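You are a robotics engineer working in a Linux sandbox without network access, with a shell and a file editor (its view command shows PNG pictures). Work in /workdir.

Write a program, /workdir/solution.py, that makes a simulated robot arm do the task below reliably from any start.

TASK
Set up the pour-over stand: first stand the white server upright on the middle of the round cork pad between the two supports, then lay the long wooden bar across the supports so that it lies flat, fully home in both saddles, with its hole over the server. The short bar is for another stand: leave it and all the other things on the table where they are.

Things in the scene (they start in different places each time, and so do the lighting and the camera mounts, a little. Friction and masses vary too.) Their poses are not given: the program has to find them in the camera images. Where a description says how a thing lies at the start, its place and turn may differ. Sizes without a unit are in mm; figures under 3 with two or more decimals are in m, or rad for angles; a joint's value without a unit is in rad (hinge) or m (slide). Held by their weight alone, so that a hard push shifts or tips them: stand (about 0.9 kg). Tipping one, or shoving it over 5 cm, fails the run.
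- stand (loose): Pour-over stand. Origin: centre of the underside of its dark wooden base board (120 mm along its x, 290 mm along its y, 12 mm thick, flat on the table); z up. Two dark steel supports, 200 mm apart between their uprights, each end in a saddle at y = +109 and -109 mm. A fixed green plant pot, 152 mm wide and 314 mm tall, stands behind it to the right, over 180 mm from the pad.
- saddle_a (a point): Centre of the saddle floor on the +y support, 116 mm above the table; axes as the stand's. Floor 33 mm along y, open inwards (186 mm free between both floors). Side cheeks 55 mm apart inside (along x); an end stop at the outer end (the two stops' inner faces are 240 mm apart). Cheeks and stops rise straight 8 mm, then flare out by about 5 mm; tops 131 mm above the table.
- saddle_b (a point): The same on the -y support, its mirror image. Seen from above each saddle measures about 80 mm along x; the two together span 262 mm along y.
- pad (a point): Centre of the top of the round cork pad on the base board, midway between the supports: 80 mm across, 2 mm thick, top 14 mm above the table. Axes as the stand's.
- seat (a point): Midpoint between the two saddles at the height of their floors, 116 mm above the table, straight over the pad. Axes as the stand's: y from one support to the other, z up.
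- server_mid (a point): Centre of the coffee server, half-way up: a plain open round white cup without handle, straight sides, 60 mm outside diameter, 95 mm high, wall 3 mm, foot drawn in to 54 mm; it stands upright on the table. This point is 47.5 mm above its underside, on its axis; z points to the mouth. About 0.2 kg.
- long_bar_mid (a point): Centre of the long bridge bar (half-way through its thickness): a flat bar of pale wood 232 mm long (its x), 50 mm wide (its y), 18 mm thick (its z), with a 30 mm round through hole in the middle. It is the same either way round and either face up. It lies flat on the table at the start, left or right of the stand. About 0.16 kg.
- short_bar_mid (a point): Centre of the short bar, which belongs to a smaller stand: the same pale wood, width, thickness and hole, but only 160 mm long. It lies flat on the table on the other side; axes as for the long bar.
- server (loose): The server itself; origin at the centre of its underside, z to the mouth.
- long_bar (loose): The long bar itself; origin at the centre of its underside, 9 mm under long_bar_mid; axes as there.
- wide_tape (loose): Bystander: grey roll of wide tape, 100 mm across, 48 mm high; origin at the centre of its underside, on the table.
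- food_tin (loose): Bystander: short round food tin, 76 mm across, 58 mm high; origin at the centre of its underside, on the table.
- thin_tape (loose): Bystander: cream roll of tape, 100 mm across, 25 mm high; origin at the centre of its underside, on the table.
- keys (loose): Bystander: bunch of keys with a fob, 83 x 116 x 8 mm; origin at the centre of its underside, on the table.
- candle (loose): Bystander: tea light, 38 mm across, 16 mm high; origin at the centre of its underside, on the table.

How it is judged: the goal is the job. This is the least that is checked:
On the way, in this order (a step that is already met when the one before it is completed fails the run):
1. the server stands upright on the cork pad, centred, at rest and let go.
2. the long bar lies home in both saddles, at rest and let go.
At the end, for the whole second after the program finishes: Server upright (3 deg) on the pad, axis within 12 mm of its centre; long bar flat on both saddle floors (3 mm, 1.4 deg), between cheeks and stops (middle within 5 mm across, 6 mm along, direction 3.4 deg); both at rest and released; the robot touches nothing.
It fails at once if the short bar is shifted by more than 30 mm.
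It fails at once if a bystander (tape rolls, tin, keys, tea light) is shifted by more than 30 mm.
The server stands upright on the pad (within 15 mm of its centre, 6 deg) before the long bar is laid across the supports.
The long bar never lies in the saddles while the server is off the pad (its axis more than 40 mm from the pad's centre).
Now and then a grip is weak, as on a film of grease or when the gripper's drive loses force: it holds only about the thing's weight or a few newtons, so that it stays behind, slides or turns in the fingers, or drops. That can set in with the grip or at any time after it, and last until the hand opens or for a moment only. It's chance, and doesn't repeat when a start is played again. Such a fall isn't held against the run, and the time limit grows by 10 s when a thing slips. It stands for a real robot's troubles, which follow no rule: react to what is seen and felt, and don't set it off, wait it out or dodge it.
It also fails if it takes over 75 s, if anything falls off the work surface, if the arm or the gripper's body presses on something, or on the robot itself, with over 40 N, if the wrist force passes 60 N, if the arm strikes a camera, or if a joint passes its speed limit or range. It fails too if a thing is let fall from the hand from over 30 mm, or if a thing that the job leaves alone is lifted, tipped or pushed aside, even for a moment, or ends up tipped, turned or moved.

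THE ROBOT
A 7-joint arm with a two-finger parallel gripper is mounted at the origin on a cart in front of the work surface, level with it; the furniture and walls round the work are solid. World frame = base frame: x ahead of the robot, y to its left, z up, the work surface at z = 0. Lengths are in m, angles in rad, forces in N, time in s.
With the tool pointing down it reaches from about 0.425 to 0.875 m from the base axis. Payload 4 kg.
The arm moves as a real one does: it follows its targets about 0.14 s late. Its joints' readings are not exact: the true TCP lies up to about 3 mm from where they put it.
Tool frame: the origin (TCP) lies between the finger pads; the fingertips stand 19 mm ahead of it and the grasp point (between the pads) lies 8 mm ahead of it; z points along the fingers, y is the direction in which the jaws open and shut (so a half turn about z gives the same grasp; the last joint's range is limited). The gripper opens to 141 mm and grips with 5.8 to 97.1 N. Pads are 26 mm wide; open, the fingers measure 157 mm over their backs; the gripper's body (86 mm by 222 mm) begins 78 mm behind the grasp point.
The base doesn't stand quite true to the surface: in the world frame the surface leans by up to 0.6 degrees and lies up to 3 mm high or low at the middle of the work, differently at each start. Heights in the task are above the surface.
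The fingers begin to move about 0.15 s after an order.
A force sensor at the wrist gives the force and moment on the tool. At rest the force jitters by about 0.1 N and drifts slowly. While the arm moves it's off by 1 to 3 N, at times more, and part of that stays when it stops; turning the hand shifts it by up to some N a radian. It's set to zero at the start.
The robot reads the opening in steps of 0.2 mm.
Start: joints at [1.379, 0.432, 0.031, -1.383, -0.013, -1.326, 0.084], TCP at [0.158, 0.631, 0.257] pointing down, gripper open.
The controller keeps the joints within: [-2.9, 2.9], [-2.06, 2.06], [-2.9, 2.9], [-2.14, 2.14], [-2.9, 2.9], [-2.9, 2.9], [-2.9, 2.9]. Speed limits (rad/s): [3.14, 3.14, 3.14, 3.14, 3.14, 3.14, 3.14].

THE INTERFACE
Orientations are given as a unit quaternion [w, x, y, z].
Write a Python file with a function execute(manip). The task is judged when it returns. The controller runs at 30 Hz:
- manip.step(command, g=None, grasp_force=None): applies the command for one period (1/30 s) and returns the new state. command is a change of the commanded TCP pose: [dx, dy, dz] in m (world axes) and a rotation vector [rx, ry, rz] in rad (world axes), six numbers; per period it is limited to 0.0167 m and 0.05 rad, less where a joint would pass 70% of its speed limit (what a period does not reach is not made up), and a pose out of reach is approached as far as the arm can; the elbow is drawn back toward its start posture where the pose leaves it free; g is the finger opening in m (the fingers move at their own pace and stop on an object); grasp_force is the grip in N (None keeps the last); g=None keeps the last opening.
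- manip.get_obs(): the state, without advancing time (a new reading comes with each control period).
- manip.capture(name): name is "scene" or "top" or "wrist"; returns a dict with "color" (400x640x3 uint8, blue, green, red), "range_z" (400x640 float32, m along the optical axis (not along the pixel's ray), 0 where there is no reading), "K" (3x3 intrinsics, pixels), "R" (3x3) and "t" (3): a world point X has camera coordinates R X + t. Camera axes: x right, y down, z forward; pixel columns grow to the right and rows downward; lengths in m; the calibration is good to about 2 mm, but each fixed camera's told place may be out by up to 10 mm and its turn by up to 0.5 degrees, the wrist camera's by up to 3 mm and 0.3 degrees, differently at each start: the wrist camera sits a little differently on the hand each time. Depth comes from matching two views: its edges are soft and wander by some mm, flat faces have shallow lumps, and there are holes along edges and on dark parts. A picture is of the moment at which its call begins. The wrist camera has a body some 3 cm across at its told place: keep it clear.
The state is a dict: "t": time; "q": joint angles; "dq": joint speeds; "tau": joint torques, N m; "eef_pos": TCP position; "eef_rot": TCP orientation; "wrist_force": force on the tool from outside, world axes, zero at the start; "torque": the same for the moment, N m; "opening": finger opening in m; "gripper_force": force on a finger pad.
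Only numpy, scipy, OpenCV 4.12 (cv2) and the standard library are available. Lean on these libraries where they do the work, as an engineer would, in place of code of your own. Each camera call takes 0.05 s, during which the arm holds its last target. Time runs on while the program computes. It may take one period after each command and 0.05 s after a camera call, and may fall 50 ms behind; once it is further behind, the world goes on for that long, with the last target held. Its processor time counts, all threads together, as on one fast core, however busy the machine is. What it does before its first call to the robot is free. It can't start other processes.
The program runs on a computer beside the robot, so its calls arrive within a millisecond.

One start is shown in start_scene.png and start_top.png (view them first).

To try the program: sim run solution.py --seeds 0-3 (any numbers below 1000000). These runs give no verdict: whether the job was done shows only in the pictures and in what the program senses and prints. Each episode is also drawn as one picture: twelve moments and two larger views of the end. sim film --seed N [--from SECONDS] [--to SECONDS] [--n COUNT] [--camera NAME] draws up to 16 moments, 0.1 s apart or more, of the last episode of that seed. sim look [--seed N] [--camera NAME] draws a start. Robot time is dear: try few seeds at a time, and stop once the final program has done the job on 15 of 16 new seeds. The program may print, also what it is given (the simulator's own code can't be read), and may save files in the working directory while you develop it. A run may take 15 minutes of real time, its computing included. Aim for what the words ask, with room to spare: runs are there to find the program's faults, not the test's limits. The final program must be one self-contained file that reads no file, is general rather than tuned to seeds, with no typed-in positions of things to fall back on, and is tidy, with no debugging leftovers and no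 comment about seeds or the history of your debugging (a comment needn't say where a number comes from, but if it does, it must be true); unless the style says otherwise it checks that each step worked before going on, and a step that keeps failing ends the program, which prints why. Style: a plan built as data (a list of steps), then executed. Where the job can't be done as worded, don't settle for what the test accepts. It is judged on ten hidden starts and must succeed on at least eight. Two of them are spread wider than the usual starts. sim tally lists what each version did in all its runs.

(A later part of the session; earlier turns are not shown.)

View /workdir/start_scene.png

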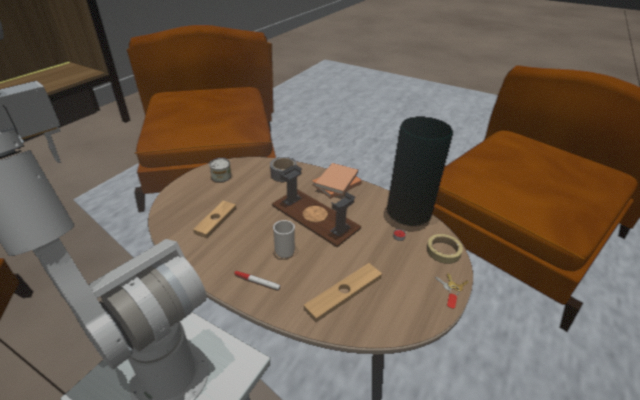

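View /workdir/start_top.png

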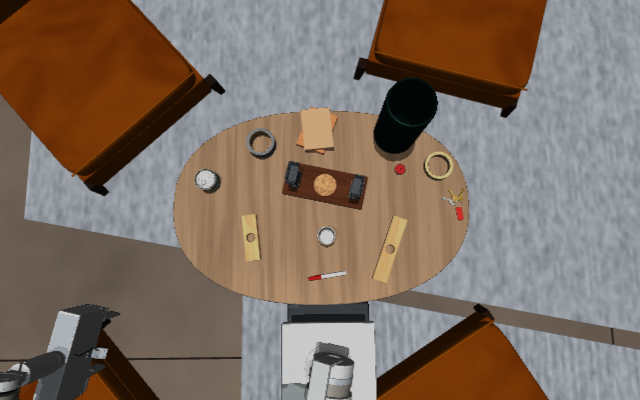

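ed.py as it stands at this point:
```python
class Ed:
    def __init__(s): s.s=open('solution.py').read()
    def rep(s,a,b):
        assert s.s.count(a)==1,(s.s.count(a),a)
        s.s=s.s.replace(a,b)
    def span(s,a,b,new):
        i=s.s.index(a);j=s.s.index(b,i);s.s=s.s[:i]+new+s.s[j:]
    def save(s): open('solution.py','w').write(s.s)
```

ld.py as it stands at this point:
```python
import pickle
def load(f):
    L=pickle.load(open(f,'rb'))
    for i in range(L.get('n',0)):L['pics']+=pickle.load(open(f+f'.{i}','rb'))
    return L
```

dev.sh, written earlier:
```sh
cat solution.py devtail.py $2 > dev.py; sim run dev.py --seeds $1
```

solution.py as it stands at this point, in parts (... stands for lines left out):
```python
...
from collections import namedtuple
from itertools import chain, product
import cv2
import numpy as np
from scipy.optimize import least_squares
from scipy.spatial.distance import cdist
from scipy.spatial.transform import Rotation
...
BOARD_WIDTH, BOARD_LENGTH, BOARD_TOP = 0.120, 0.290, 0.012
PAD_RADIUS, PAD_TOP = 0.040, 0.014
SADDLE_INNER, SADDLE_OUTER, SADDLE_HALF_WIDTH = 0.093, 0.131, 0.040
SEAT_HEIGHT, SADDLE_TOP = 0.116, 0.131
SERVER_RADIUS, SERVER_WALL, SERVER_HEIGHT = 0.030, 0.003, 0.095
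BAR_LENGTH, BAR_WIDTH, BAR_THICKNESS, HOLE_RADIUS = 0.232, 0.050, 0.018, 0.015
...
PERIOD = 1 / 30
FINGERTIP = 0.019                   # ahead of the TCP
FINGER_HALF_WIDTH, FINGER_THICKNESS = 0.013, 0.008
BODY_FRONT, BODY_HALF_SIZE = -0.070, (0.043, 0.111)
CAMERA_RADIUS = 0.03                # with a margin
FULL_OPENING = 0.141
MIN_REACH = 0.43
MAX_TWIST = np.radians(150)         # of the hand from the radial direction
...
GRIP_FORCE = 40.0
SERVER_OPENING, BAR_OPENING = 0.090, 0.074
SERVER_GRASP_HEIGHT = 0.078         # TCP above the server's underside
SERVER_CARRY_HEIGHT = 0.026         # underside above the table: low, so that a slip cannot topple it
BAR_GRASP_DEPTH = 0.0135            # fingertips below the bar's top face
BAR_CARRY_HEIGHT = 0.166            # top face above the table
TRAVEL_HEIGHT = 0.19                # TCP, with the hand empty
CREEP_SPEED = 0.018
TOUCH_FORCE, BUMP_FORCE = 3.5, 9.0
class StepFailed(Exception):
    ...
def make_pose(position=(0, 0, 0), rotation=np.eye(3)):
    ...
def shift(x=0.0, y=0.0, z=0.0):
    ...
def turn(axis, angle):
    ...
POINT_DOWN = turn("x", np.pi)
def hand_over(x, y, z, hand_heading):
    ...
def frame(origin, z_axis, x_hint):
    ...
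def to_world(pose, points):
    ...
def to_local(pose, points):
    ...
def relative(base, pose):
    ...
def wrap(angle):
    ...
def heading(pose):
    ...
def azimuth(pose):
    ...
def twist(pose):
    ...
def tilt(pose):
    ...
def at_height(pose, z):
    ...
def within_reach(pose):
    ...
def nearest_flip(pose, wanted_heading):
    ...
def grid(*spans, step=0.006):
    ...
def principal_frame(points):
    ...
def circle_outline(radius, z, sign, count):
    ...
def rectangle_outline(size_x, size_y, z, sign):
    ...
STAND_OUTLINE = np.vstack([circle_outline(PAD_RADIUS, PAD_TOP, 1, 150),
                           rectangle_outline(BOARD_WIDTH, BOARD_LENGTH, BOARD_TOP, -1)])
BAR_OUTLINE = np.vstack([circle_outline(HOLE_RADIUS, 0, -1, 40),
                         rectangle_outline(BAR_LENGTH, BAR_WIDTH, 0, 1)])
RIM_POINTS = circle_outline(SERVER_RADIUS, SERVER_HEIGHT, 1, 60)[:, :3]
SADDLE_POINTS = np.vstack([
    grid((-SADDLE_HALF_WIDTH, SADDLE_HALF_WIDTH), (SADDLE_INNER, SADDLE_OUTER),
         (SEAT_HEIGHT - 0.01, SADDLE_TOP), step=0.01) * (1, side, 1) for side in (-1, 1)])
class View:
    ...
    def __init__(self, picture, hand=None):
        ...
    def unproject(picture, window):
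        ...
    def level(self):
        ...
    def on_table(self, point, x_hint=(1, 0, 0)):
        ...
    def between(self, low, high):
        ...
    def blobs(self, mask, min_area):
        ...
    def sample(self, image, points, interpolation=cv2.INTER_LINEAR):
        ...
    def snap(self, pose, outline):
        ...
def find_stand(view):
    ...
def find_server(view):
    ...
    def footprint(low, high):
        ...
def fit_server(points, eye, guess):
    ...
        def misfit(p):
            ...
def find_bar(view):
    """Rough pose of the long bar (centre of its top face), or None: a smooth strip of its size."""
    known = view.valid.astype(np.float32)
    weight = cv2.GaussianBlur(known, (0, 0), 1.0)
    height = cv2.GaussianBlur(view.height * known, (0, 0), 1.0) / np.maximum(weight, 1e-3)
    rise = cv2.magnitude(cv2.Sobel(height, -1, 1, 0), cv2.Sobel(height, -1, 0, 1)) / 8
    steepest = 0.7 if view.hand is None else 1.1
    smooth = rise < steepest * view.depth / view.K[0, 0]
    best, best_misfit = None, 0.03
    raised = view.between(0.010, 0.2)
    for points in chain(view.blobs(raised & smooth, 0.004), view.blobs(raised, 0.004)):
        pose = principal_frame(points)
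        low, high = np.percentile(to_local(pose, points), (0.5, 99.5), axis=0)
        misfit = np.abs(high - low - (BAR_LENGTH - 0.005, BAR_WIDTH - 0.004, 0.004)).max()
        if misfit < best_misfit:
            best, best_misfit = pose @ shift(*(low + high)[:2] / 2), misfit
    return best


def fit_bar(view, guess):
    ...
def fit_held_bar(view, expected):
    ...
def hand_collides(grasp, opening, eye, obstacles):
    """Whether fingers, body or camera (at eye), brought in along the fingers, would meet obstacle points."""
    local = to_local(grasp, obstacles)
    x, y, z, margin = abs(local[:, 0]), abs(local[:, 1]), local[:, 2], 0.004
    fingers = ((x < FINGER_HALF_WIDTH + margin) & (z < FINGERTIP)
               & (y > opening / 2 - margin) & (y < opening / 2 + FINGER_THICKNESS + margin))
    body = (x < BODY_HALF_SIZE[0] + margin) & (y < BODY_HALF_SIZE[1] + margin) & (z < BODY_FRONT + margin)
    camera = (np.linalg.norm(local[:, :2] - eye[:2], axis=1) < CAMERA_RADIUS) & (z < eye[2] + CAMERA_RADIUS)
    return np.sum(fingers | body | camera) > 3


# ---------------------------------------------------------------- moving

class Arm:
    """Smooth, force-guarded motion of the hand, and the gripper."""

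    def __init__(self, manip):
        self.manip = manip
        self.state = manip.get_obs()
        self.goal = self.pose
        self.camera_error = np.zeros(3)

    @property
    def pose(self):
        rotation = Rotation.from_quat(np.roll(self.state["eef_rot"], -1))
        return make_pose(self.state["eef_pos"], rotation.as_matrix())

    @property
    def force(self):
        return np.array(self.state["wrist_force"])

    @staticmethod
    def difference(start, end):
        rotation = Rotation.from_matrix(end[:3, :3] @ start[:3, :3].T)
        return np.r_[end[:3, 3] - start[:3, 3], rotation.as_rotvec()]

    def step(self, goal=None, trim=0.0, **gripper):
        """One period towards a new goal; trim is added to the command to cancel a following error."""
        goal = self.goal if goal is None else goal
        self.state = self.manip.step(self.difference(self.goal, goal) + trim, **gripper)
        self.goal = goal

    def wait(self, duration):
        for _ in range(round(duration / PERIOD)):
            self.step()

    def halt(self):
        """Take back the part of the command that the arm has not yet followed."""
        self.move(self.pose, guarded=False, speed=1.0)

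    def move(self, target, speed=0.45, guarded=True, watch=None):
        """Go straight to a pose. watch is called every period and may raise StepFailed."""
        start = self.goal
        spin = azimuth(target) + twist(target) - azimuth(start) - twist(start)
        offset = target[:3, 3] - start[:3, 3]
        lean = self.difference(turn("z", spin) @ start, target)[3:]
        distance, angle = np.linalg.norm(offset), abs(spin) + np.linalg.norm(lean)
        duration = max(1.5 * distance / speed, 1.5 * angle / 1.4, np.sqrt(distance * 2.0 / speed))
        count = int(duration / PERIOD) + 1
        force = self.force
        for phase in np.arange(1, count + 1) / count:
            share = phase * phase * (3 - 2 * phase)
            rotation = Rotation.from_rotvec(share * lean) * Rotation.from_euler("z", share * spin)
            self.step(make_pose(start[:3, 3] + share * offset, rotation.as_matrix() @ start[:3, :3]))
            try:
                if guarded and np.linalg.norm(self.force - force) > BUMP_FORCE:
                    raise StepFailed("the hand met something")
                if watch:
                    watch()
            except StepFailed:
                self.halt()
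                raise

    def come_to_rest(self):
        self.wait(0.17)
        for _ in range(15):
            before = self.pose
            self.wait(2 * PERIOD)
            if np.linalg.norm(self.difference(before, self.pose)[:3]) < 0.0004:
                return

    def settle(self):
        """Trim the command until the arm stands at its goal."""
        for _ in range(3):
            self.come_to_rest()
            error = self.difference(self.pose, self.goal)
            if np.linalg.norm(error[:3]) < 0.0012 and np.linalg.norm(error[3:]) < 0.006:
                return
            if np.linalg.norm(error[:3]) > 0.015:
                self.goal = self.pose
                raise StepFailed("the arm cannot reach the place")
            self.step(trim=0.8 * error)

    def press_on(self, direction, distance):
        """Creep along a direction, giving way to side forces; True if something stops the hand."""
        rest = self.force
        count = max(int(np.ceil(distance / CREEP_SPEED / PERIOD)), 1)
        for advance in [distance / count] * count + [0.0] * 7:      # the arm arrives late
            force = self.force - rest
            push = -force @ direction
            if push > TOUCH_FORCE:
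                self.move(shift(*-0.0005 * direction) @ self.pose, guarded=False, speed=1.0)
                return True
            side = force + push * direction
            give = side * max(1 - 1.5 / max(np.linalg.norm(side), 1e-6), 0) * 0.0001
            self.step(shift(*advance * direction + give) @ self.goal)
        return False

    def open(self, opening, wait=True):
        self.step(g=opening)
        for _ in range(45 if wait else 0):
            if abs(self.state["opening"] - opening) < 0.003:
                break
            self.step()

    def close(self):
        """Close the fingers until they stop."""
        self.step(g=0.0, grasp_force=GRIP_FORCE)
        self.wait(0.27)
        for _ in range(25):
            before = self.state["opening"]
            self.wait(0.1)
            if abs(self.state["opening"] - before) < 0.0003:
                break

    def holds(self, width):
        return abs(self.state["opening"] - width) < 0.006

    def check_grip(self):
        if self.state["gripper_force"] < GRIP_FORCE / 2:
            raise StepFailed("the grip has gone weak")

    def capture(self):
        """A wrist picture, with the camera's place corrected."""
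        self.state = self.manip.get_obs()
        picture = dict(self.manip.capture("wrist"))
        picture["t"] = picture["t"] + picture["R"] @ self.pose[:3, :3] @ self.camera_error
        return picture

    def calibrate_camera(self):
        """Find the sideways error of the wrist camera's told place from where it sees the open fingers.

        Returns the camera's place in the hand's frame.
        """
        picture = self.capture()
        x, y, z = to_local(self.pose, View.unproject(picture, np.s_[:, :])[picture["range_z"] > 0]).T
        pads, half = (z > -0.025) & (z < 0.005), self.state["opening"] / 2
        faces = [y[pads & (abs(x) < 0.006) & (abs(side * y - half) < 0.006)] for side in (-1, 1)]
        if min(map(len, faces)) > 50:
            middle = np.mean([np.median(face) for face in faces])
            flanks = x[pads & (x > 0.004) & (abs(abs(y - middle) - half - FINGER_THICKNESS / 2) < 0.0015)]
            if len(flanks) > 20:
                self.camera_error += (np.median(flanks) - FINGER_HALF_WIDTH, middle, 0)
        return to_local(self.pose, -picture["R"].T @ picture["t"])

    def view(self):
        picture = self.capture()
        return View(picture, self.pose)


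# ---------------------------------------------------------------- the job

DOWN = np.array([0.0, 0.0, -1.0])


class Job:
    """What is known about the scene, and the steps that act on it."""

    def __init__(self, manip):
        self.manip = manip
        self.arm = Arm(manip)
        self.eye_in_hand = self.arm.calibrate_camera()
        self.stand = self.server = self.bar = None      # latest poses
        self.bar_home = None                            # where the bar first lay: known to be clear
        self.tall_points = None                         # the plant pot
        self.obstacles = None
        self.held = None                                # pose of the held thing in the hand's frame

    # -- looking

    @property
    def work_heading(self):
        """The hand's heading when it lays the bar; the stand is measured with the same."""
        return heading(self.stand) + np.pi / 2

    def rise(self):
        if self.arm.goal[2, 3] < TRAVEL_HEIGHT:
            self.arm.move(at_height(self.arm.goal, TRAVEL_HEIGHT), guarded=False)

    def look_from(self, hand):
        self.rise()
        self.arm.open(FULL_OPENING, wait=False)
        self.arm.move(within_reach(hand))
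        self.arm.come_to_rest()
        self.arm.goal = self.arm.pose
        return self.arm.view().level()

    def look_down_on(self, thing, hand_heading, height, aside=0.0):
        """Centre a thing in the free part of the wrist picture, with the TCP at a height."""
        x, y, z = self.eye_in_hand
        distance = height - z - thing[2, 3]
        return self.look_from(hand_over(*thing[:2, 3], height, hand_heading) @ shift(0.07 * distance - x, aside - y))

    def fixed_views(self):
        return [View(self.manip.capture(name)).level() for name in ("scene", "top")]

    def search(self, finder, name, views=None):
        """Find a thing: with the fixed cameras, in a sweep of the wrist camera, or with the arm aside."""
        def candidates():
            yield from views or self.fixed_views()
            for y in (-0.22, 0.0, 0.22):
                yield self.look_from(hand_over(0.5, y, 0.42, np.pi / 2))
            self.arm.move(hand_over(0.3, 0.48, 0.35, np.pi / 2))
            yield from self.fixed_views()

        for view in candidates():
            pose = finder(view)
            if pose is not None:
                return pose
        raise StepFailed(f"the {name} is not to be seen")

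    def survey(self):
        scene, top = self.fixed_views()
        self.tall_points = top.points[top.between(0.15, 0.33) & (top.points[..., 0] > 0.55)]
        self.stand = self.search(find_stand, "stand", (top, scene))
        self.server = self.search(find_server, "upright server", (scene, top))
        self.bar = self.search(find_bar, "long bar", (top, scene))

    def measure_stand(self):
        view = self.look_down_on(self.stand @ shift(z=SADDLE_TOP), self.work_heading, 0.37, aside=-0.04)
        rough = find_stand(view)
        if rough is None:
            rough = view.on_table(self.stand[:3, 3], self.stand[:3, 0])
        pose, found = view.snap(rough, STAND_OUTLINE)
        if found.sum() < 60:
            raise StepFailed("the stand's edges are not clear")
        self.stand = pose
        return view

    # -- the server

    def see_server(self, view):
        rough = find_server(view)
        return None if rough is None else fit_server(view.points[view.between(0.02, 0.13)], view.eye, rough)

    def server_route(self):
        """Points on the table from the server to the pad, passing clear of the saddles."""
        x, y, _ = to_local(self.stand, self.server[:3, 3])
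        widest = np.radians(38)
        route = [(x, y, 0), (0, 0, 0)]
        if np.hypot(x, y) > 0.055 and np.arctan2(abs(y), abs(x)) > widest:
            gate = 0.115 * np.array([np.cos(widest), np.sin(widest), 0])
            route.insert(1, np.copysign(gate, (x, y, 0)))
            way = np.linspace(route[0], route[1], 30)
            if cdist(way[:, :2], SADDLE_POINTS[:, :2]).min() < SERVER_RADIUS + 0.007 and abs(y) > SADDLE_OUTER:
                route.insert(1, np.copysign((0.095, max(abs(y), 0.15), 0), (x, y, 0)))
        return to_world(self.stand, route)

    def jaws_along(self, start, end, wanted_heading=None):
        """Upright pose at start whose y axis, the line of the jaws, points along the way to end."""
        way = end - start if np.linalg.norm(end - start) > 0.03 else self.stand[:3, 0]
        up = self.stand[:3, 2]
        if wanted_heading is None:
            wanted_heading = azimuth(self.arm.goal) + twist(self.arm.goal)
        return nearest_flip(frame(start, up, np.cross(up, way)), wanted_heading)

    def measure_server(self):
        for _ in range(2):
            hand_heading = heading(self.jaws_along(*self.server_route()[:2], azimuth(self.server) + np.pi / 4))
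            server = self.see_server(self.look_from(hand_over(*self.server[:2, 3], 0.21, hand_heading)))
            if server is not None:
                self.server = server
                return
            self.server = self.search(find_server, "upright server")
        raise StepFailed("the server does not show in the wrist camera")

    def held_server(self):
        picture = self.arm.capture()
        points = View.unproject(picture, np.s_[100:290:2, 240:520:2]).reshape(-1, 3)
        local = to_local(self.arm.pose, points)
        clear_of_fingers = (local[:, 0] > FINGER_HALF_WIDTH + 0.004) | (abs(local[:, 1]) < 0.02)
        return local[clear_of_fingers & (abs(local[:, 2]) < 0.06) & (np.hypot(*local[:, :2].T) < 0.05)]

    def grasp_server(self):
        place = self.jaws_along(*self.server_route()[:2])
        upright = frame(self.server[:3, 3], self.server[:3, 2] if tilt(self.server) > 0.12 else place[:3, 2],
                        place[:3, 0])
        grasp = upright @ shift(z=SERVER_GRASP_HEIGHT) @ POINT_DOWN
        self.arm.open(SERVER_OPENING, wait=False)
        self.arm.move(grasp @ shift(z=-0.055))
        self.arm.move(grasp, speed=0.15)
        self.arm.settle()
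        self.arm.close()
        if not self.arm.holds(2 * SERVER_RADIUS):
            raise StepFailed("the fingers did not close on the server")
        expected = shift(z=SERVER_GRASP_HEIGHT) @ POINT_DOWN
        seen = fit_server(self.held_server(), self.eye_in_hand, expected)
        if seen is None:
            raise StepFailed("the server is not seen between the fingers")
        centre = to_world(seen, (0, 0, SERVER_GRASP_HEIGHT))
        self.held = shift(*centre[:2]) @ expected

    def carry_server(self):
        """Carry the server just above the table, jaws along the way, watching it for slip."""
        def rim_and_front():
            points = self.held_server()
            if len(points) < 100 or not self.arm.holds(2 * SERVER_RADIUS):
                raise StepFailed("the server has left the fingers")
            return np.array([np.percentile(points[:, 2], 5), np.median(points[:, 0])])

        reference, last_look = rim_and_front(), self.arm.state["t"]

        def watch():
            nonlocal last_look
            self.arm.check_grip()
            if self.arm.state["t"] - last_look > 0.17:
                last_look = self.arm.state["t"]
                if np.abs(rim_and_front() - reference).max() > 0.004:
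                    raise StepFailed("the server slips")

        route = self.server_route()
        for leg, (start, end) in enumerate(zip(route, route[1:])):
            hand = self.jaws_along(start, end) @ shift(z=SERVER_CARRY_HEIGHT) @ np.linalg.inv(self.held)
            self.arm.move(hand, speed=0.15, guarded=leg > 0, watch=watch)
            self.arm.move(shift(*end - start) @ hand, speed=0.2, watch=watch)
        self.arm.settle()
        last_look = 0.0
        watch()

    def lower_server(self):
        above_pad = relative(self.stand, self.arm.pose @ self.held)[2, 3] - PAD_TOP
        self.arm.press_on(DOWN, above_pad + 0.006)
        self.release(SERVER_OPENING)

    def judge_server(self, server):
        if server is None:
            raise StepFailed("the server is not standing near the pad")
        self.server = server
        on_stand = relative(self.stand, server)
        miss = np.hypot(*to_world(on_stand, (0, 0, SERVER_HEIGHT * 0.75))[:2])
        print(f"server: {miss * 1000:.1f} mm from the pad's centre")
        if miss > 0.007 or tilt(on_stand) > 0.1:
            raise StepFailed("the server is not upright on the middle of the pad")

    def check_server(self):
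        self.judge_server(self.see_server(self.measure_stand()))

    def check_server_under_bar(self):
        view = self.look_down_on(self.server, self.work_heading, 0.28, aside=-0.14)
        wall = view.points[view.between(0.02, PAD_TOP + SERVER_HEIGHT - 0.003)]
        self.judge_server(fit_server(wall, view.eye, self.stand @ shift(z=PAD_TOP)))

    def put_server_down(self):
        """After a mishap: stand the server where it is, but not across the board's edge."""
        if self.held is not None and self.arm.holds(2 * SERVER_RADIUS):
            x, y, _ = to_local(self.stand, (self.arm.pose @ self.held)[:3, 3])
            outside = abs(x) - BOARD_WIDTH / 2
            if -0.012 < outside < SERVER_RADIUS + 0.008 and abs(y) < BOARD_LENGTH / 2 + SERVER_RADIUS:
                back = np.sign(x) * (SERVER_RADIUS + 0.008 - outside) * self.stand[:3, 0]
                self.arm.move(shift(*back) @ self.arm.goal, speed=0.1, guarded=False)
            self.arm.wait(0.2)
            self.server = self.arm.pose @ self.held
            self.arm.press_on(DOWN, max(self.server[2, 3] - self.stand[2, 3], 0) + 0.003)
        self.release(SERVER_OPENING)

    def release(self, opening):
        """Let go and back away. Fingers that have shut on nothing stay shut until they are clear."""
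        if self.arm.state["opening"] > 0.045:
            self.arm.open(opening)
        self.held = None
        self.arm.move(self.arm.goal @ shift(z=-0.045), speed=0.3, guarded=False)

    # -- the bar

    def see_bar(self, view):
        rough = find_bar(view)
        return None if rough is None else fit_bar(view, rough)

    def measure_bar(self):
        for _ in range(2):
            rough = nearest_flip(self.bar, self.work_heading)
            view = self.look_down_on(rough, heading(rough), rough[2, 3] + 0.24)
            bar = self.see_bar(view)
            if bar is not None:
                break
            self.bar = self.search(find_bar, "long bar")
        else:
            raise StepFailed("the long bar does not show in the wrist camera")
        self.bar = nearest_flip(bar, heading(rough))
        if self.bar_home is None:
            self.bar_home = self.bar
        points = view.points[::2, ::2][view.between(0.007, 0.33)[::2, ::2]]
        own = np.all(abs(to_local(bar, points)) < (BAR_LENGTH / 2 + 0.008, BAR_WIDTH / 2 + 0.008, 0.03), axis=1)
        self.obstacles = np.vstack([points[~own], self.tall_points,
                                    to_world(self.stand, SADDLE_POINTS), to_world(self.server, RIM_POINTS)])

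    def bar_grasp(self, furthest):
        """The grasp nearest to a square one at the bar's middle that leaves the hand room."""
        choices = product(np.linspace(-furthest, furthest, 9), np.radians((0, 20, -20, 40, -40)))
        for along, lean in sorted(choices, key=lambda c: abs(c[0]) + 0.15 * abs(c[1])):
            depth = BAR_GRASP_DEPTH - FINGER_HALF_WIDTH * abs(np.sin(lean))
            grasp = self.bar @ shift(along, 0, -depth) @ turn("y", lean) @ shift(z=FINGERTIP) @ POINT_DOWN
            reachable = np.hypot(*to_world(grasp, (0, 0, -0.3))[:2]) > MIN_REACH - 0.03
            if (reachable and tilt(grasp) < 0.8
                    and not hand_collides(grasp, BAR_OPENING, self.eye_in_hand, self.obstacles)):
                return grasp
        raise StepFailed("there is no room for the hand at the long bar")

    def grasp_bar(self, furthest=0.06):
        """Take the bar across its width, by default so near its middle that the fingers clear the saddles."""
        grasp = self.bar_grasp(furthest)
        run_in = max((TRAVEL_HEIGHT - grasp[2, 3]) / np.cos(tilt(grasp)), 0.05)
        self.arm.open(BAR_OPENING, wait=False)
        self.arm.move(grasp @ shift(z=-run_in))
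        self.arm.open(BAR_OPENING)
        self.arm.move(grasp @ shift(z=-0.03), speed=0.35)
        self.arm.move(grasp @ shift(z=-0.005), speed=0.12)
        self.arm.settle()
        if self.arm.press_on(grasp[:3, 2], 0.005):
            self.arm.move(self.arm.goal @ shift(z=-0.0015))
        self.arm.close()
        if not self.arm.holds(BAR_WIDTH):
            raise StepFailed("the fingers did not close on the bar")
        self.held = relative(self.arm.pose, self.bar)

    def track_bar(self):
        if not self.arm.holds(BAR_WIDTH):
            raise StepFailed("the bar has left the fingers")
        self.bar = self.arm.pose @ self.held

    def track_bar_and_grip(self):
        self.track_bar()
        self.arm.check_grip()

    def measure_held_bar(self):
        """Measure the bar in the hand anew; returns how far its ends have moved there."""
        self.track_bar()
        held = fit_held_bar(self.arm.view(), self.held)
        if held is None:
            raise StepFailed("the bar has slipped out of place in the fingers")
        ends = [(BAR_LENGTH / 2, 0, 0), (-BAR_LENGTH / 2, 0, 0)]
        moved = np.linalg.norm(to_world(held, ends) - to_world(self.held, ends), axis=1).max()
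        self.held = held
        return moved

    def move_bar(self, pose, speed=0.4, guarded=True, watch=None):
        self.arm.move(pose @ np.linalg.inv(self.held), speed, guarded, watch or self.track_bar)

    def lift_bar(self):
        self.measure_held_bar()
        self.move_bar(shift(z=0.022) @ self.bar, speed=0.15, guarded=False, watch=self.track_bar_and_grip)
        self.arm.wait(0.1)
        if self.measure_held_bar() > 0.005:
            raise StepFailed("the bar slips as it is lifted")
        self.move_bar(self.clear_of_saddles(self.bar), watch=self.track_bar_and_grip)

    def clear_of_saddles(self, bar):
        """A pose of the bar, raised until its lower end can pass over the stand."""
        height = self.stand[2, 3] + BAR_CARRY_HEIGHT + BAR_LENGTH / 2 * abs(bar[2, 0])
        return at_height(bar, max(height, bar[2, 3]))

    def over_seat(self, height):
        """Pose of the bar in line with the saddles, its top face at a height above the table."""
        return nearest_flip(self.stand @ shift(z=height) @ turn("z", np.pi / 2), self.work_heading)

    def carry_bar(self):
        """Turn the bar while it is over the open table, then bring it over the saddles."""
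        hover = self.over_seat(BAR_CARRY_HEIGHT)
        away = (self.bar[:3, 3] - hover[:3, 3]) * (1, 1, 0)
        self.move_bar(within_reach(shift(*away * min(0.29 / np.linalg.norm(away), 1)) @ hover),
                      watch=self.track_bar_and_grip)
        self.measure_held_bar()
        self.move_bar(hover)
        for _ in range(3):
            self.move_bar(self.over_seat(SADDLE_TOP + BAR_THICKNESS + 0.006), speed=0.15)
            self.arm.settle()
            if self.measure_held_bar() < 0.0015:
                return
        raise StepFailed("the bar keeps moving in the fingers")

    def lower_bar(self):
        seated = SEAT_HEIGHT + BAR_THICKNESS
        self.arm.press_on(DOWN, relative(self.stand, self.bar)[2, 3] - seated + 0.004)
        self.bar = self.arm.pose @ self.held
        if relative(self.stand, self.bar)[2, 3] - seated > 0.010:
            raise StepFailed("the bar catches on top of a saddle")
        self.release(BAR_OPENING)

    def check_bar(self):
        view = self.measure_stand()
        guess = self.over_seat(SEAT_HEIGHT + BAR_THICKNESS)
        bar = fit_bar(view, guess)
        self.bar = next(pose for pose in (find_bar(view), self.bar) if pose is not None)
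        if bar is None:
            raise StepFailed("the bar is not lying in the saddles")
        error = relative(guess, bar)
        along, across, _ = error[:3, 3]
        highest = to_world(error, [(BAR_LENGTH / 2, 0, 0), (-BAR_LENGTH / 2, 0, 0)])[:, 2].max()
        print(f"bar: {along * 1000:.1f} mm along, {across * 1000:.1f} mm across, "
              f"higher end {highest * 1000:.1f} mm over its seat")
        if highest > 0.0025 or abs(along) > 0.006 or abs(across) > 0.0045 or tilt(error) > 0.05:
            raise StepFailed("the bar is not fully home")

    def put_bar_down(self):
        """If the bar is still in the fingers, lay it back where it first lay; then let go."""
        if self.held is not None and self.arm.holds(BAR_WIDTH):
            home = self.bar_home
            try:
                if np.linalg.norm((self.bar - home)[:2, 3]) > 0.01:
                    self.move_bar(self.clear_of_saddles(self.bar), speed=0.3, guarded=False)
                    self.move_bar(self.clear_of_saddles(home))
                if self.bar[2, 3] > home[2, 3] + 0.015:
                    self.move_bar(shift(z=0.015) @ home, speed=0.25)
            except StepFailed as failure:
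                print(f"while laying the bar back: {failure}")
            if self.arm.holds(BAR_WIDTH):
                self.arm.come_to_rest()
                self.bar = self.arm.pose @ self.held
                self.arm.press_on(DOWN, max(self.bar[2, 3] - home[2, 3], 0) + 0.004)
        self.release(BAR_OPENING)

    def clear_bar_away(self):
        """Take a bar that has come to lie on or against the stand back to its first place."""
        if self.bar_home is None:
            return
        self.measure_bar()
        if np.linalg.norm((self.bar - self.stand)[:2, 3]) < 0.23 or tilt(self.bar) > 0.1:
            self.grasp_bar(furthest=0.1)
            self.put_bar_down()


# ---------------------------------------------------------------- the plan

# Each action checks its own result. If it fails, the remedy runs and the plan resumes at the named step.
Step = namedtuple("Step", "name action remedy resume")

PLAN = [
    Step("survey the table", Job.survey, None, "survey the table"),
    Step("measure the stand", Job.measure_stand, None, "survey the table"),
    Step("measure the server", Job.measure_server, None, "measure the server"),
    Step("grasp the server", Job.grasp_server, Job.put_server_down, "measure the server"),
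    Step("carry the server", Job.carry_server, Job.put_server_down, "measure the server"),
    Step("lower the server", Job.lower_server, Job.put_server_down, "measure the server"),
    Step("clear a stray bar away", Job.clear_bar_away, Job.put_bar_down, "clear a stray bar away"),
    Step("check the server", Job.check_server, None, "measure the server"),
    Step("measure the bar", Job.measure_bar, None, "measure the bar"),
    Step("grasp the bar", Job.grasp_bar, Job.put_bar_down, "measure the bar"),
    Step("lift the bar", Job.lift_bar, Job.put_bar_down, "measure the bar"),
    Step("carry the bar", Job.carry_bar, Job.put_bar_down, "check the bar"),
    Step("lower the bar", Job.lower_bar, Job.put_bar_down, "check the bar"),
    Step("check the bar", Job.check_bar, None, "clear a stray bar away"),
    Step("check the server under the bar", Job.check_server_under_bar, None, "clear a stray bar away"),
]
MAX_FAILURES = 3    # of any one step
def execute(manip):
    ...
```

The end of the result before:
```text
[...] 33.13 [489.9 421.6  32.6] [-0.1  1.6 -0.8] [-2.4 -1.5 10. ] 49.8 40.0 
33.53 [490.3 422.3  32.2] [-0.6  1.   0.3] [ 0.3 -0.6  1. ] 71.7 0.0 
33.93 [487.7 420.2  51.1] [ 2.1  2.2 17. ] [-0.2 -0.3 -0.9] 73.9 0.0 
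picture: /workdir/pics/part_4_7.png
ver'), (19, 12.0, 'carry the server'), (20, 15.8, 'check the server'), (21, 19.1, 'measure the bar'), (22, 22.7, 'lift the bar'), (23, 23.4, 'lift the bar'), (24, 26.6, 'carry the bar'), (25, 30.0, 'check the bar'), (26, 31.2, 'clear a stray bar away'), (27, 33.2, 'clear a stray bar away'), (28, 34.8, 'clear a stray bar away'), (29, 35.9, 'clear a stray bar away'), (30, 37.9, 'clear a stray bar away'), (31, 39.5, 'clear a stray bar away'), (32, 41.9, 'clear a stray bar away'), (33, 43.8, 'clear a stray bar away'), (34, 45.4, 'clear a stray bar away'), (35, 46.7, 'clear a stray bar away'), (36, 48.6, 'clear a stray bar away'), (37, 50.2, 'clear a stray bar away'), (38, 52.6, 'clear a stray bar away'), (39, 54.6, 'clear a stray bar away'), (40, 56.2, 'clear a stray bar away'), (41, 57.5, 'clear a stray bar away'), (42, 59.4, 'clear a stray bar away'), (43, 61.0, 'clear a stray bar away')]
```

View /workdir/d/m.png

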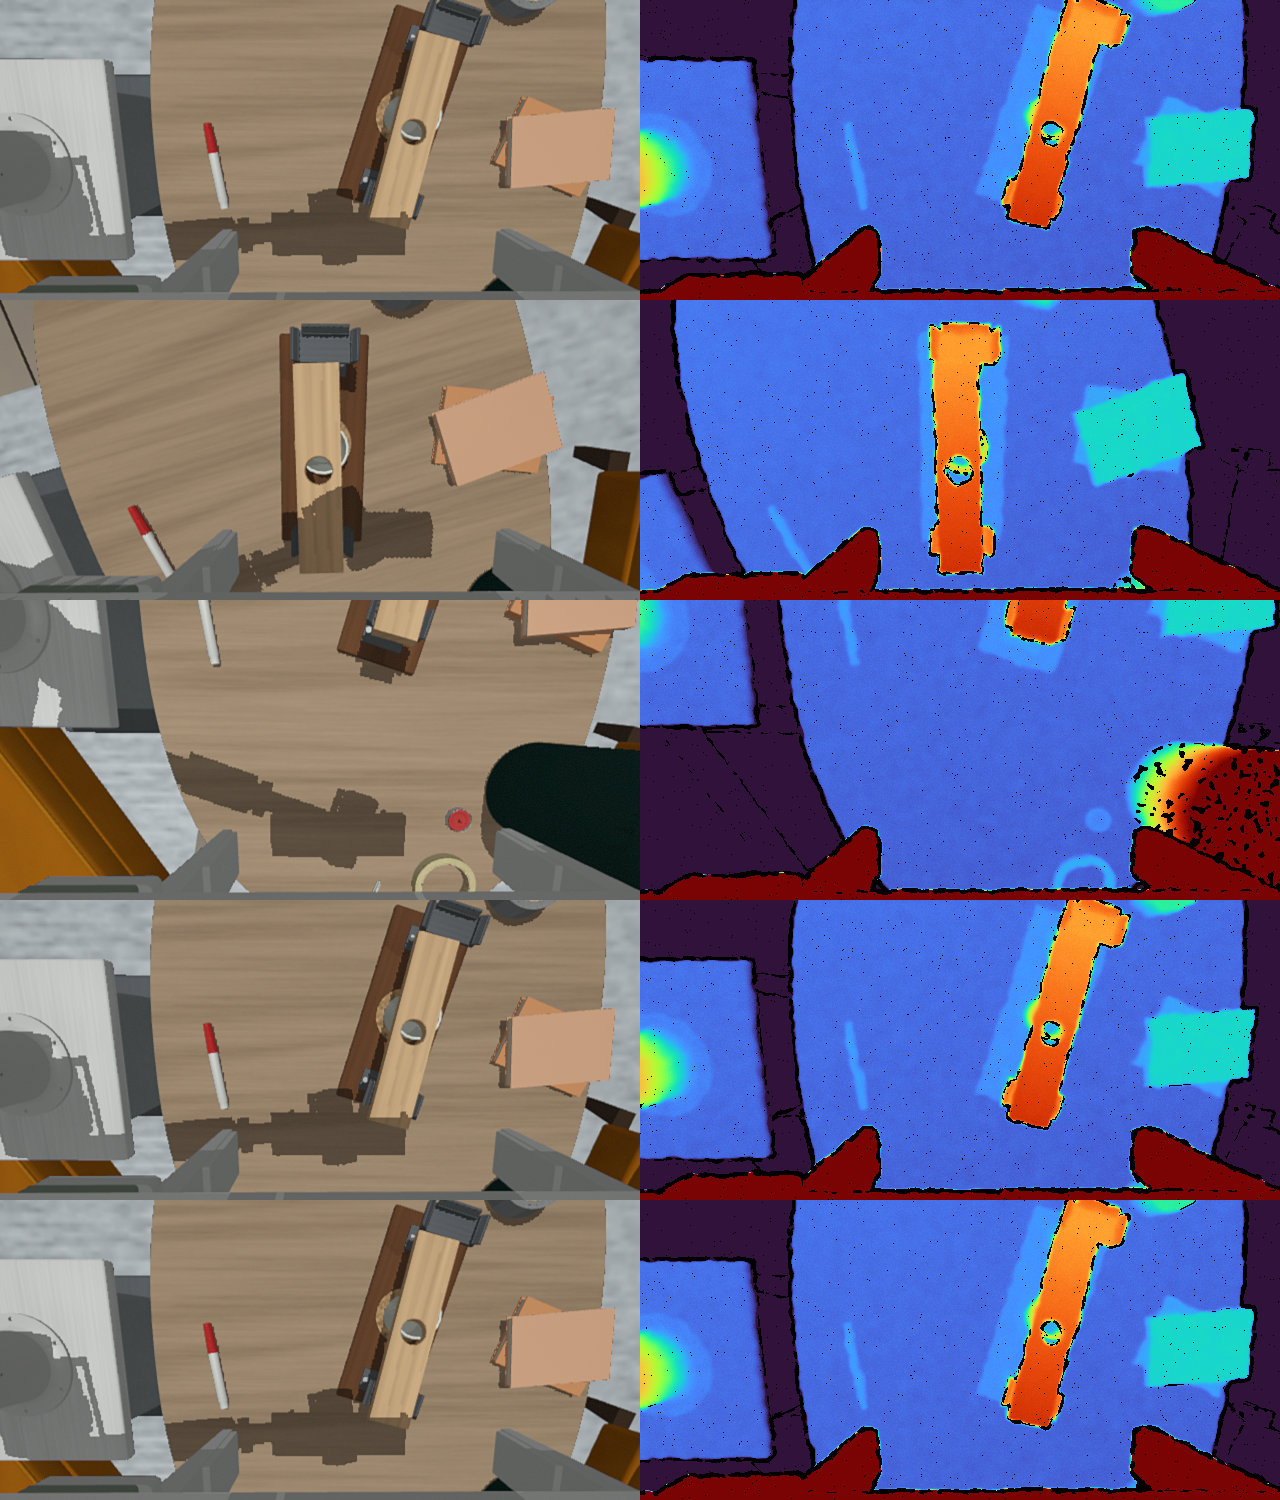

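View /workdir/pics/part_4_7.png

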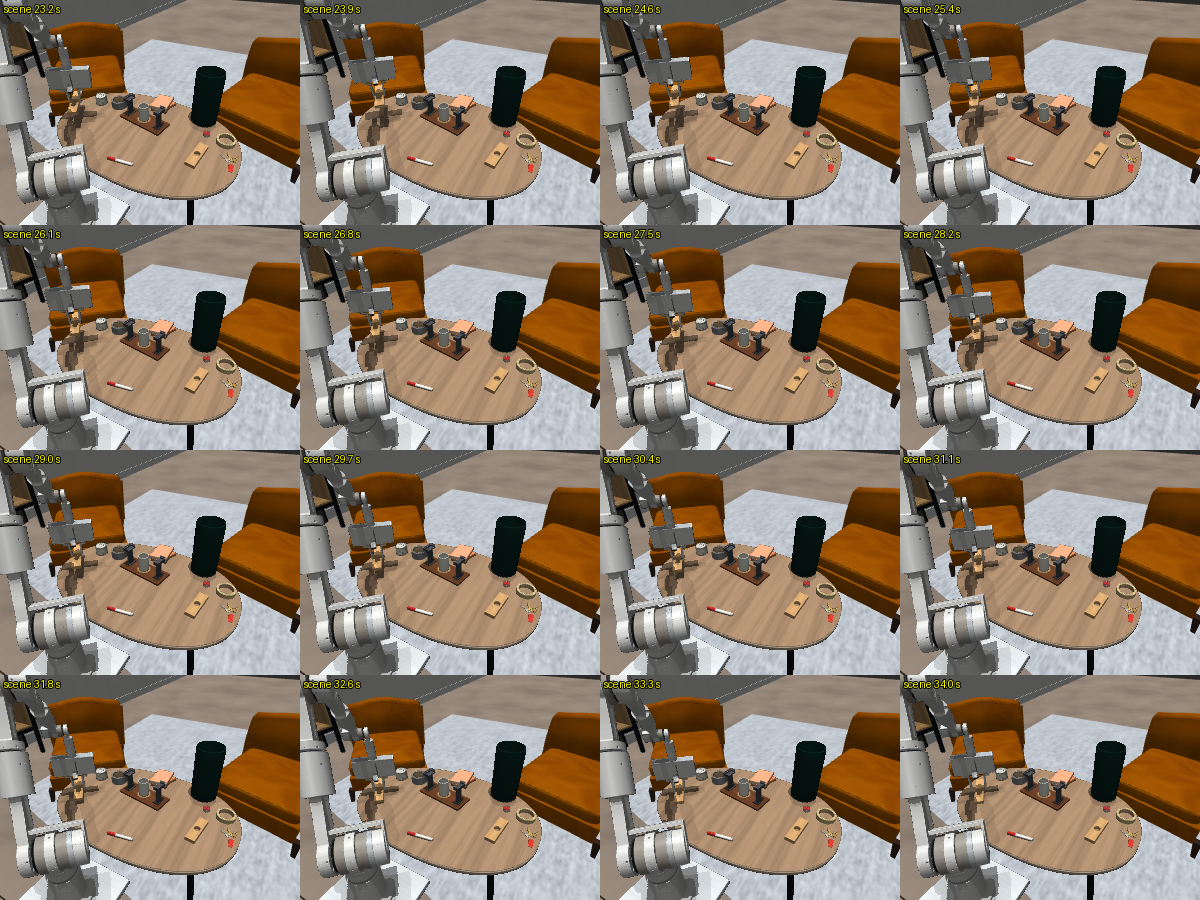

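```bash
cd /workdir; python3 - <<'E'
from ed import Ed
e=Ed()
e.span("    def halt(self)","    def move(",'')
e.span('''            try:
                if guarded''',"    def come_to_rest",'''            if guarded and np.linalg.norm(self.force - force) > BUMP_FORCE:
                self.ease_off()
                raise StepFailed("the hand met something")
            try:
                if watch:
                    watch()
            except StepFailed:
                self.wait(0.27)
                raise

    def ease_off(self, back=(0, 0, 0)):
        """Take back the part of the command that the arm has not followed, and a little more if asked."""
        self.move(shift(*back) @ self.pose, speed=1.0, guarded=False)

''')
e.rep("self.move(shift(*-0.0005 * direction) @ self.pose, guarded=False, speed=1.0)","self.ease_off(-0.0005 * direction)")
e.rep("    raised = view.between(0.010, 0.2)\n","    raised = view.between(0.010, 0.2)\n    wooden = view.colour[..., 2] > 1.2 * view.colour[..., 0]\n")
e.rep("view.blobs(raised & smooth, 0.004), view.blobs(raised, 0.004)","view.blobs(raised & smooth & wooden, 0.004), view.blobs(raised, 0.004)")
e.rep('''        if self.bar_home is None:
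            self.bar_home = self.bar
''','''        if self.bar_home is None or not self.bar_is_stray():
            self.bar_home = self.bar
''')
e.rep('''    def measure_bar(self):''','''    def bar_is_stray(self):
        on_stand = relative(self.stand, self.bar)
        return np.hypot(*on_stand[:2, 3]) < 0.23 or tilt(on_stand) > 0.05

    def measure_bar(self):''')
e.rep('''        if np.linalg.norm((self.bar - self.stand)[:2, 3]) < 0.23 or tilt(self.bar) > 0.1:''','''        if self.bar_is_stray():''')
e.rep("# where the bar first lay: known to be clear","# where the bar last lay flat and clear of the stand")
e.rep("lay it back where it first lay; then","lay it back on the open table; then")
e.rep("back to its first place.","back to the open table.")
e.span("    def track_bar_and_grip","    def measure_held_bar",'')
e.span("    def move_bar","    def clear_of_saddles",'''    def move_bar(self, pose, speed=0.4, guarded=True):
        self.arm.move(pose @ np.linalg.inv(self.held), speed, guarded, watch=self.track_bar)

    def lift_bar(self):
        self.measure_held_bar()
        self.arm.check_grip()
        self.move_bar(shift(z=0.022) @ self.bar, speed=0.15, guarded=False)
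        self.arm.wait(0.1)
        if self.measure_held_bar() > 0.005:
            raise StepFailed("the bar slips as it is lifted")
        self.arm.check_grip()
        self.move_bar(self.clear_of_saddles(self.bar))

''')
e.span("    def carry_bar","        for _ in range(3):",'''    def turn_bar(self):
        """Bring the bar into line with the saddles while it is still over the open table."""
        hover = self.over_seat(BAR_CARRY_HEIGHT)
        away = (self.bar[:3, 3] - hover[:3, 3]) * (1, 1, 0)
        self.move_bar(within_reach(shift(*away * min(0.29 / np.linalg.norm(away), 1)) @ hover))
        self.measure_held_bar()
        self.arm.check_grip()

    def carry_bar(self):
        self.move_bar(self.over_seat(BAR_CARRY_HEIGHT))
''')
e.rep('''    Step("carry the bar"''','''    Step("turn the bar", Job.turn_bar, Job.put_bar_down, "measure the bar"),
    Step("carry the bar"''')
e.save()
t=open('inj.py').read();t=t[:t.index('CASES={')]+"CASES={0:('bar',.27),28790:('bar',.16),28528:('bar',.12),29505:('bar',.08)}\n";open('inj.py','w').write(t)
E
python3 - <<'E'
import glob
from ld import load
from solution import *
def hp(o): return make_pose(o['eef_pos'],Rotation.from_quat(np.roll(o['eef_rot'],-1)).as_matrix())
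for f in glob.glob('d/r*.pkl'):
    r=[]
    for n,o,c,ev in load(f)['pics']:
        if ev.startswith(('clear','measure the bar','check the bar','survey')):
            v=View(c,hp(o) if n=='wrist' else None).level();b=find_bar(v)
            r.append(n[0]+('-' if b is None else '+' if n!='wrist' or fit_bar(v,b) is not None else '?'))
    print(f,*r)
E
rm d/r*.pkl*; sh dev.sh 0,7,2,9 inj.py
```

```text
d/r30080.pkl s+ t+ w+ w+
d/r29505.pkl s+ t+ w+ w+
d/r28790.pkl s+ t+ w+ w- w+ w+ w+ w+ w+ w+
d/r29447.pkl s+ t+ w+ w+
d/r28528.pkl s+ t+ w+ w+ w+ s- t- w- w+ w? s- t- w- w+ w+ s- t- w- w+ w+ s- t- w- w+ w? s- t- w- w+ w+ s- t- w- w+
seed 0: ran (65.29 s, 0.06 s of it while the program computed)
  peaks (forces smoothed over 0.04 s; joint_speed as a share of its limit): {'wrist_N': 19.64, 'joint_speed': 0.37}
  printed:
    case 28528 ('bar', 0.12)
    server: 0.8 mm from the pad's centre
    inject 27.5667
    28.4 s: could not carry the bar: the bar has left the fingers
    bar: 4.6 mm along, 6.0 mm across, higher end 13.2 mm over its seat
    30.1 s: could not check the bar: the bar is not fully home
    server: 0.6 mm from the pad's centre
    bar: 0.6 mm along, 1.1 mm across, higher end 0.0 mm over its seat
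    server: 1.0 mm from the pad's centre
    Done after 63.9 s.
    0.0:survey 0.0:measure 3.6:measure 5.2:grasp 7.6:carry 12.0:lower 14.1:clear 14.1:check 15.8:measure 19.1:grasp 22.7:lift 24.3:turn 26.6:carry 28.9:check 30.1:clear 41.4:check 44.9:measure 47.9:grasp 52.0:lift 53.6:turn 56.0:carry 59.0:lower 61.4:check 62.6:check
    d/r28528.pkl
seed 7: ran (53.12 s)
  peaks (forces smoothed over 0.04 s; joint_speed as a share of its limit): {'wrist_N': 7.9, 'joint_speed': 0.52}
  printed:
    case 28790 ('bar', 0.16)
    server: 0.9 mm from the pad's centre
    22.6 s: could not lift the bar: the bar has left the fingers
    inject 31.55
    32.4 s: could not carry the bar: the bar has left the fingers
    34.2 s: could not check the bar: the bar is not lying in the saddles
    while laying the bar back: the bar has left the fingers
    server: 1.3 mm from the pad's centre
    46.2 s: could not grasp the bar: there is no room for the hand at the long bar
    48.5 s: could not grasp the bar: there is no room for the hand at the long bar
    50.5 s: could not grasp the bar: there is no room for the hand at the long bar
    Stopped: 'grasp the bar' failed 3 times.
    0.0:survey 0.0:measure 3.8:measure 5.5:grasp 7.9:carry 12.4:lower 14.5:clear 14.5:check 16.4:measure 18.3:grasp 21.9:lift 23.1:measure 24.7:grasp 28.3:lift 29.9:turn 30.8:carry 32.9:check 34.2:clear 42.0:check 44.8:measure 46.2:grasp 47.5:measure 48.5:grasp 49.7:measure 50.5:grasp
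    d/r28790.pkl
seed 2: ran (30.02 s, 0.08 s of it while the program computed)
  peaks (forces smoothed over 0.04 s; joint_speed as a share of its limit): {'wrist_N': 17.03, 'joint_speed': 0.42}
  printed:
    case 29505 ('bar', 0.08)
    server: 1.9 mm from the pad's centre
    inject 24.7
    25.5 s: could not carry the bar: the bar has left the fingers
    bar: 2.0 mm along, -2.7 mm across, higher end 0.4 mm over its seat
    server: 0.9 mm from the pad's centre
    Done after 28.6 s.
    0.0:survey 0.0:measure 3.6:measure 5.0:grasp 7.5:carry 11.9:lower 13.9:clear 13.9:check 15.8:measure 17.9:grasp 21.5:lift 23.1:turn 23.7:carry 26.1:check 27.3:check
    d/r29505.pkl
seed 9: ran (76.48 s, 0.07 s of it while the program computed)
  peaks (forces smoothed over 0.04 s; joint_speed as a share of its limit): {'wrist_N': 22.83, 'joint_speed': 0.6}
  printed:
    case 27714 ('bar', 0.27)
    10.3 s: could not carry the server: the grip has gone weak
    17.2 s: could not carry the server: the grip has gone weak
    server: 2.6 mm from the pad's centre
    inject 40.9
    41.7 s: could not carry the bar: the bar has left the fingers
    43.7 s: could not check the bar: the bar is not lying in the saddles
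    server: 2.9 mm from the pad's centre
    bar: 1.1 mm along, -1.1 mm across, higher end 0.2 mm over its seat
    server: 2.4 mm from the pad's centre
    Done after 75.0 s.
    0.0:survey 0.0:measure 3.5:measure 5.3:grasp 8.2:carry 13.2:measure 14.4:grasp 16.8:carry 18.9:measure 20.1:grasp 22.4:carry 27.0:lower 29.2:clear 29.2:check 31.1:measure 33.5:grasp 37.0:lift 38.6:turn 40.5:carry 42.3:check 43.7:clear 55.2:check 58.5:measure 60.7:grasp 64.3:lift 65.9:turn 67.8:carry 70.0:lower 72.4:check 73.8:check
    d/r27714.pkl
seed 0 drawn, picture: /workdir/pics/film_27_0.png
seed 2 drawn, picture: /workdir/pics/film_27_2.png
seed 7 drawn, picture: /workdir/pics/film_27_7.png
seed 9 drawn, picture: /workdir/pics/film_27_9.png
4 run
```

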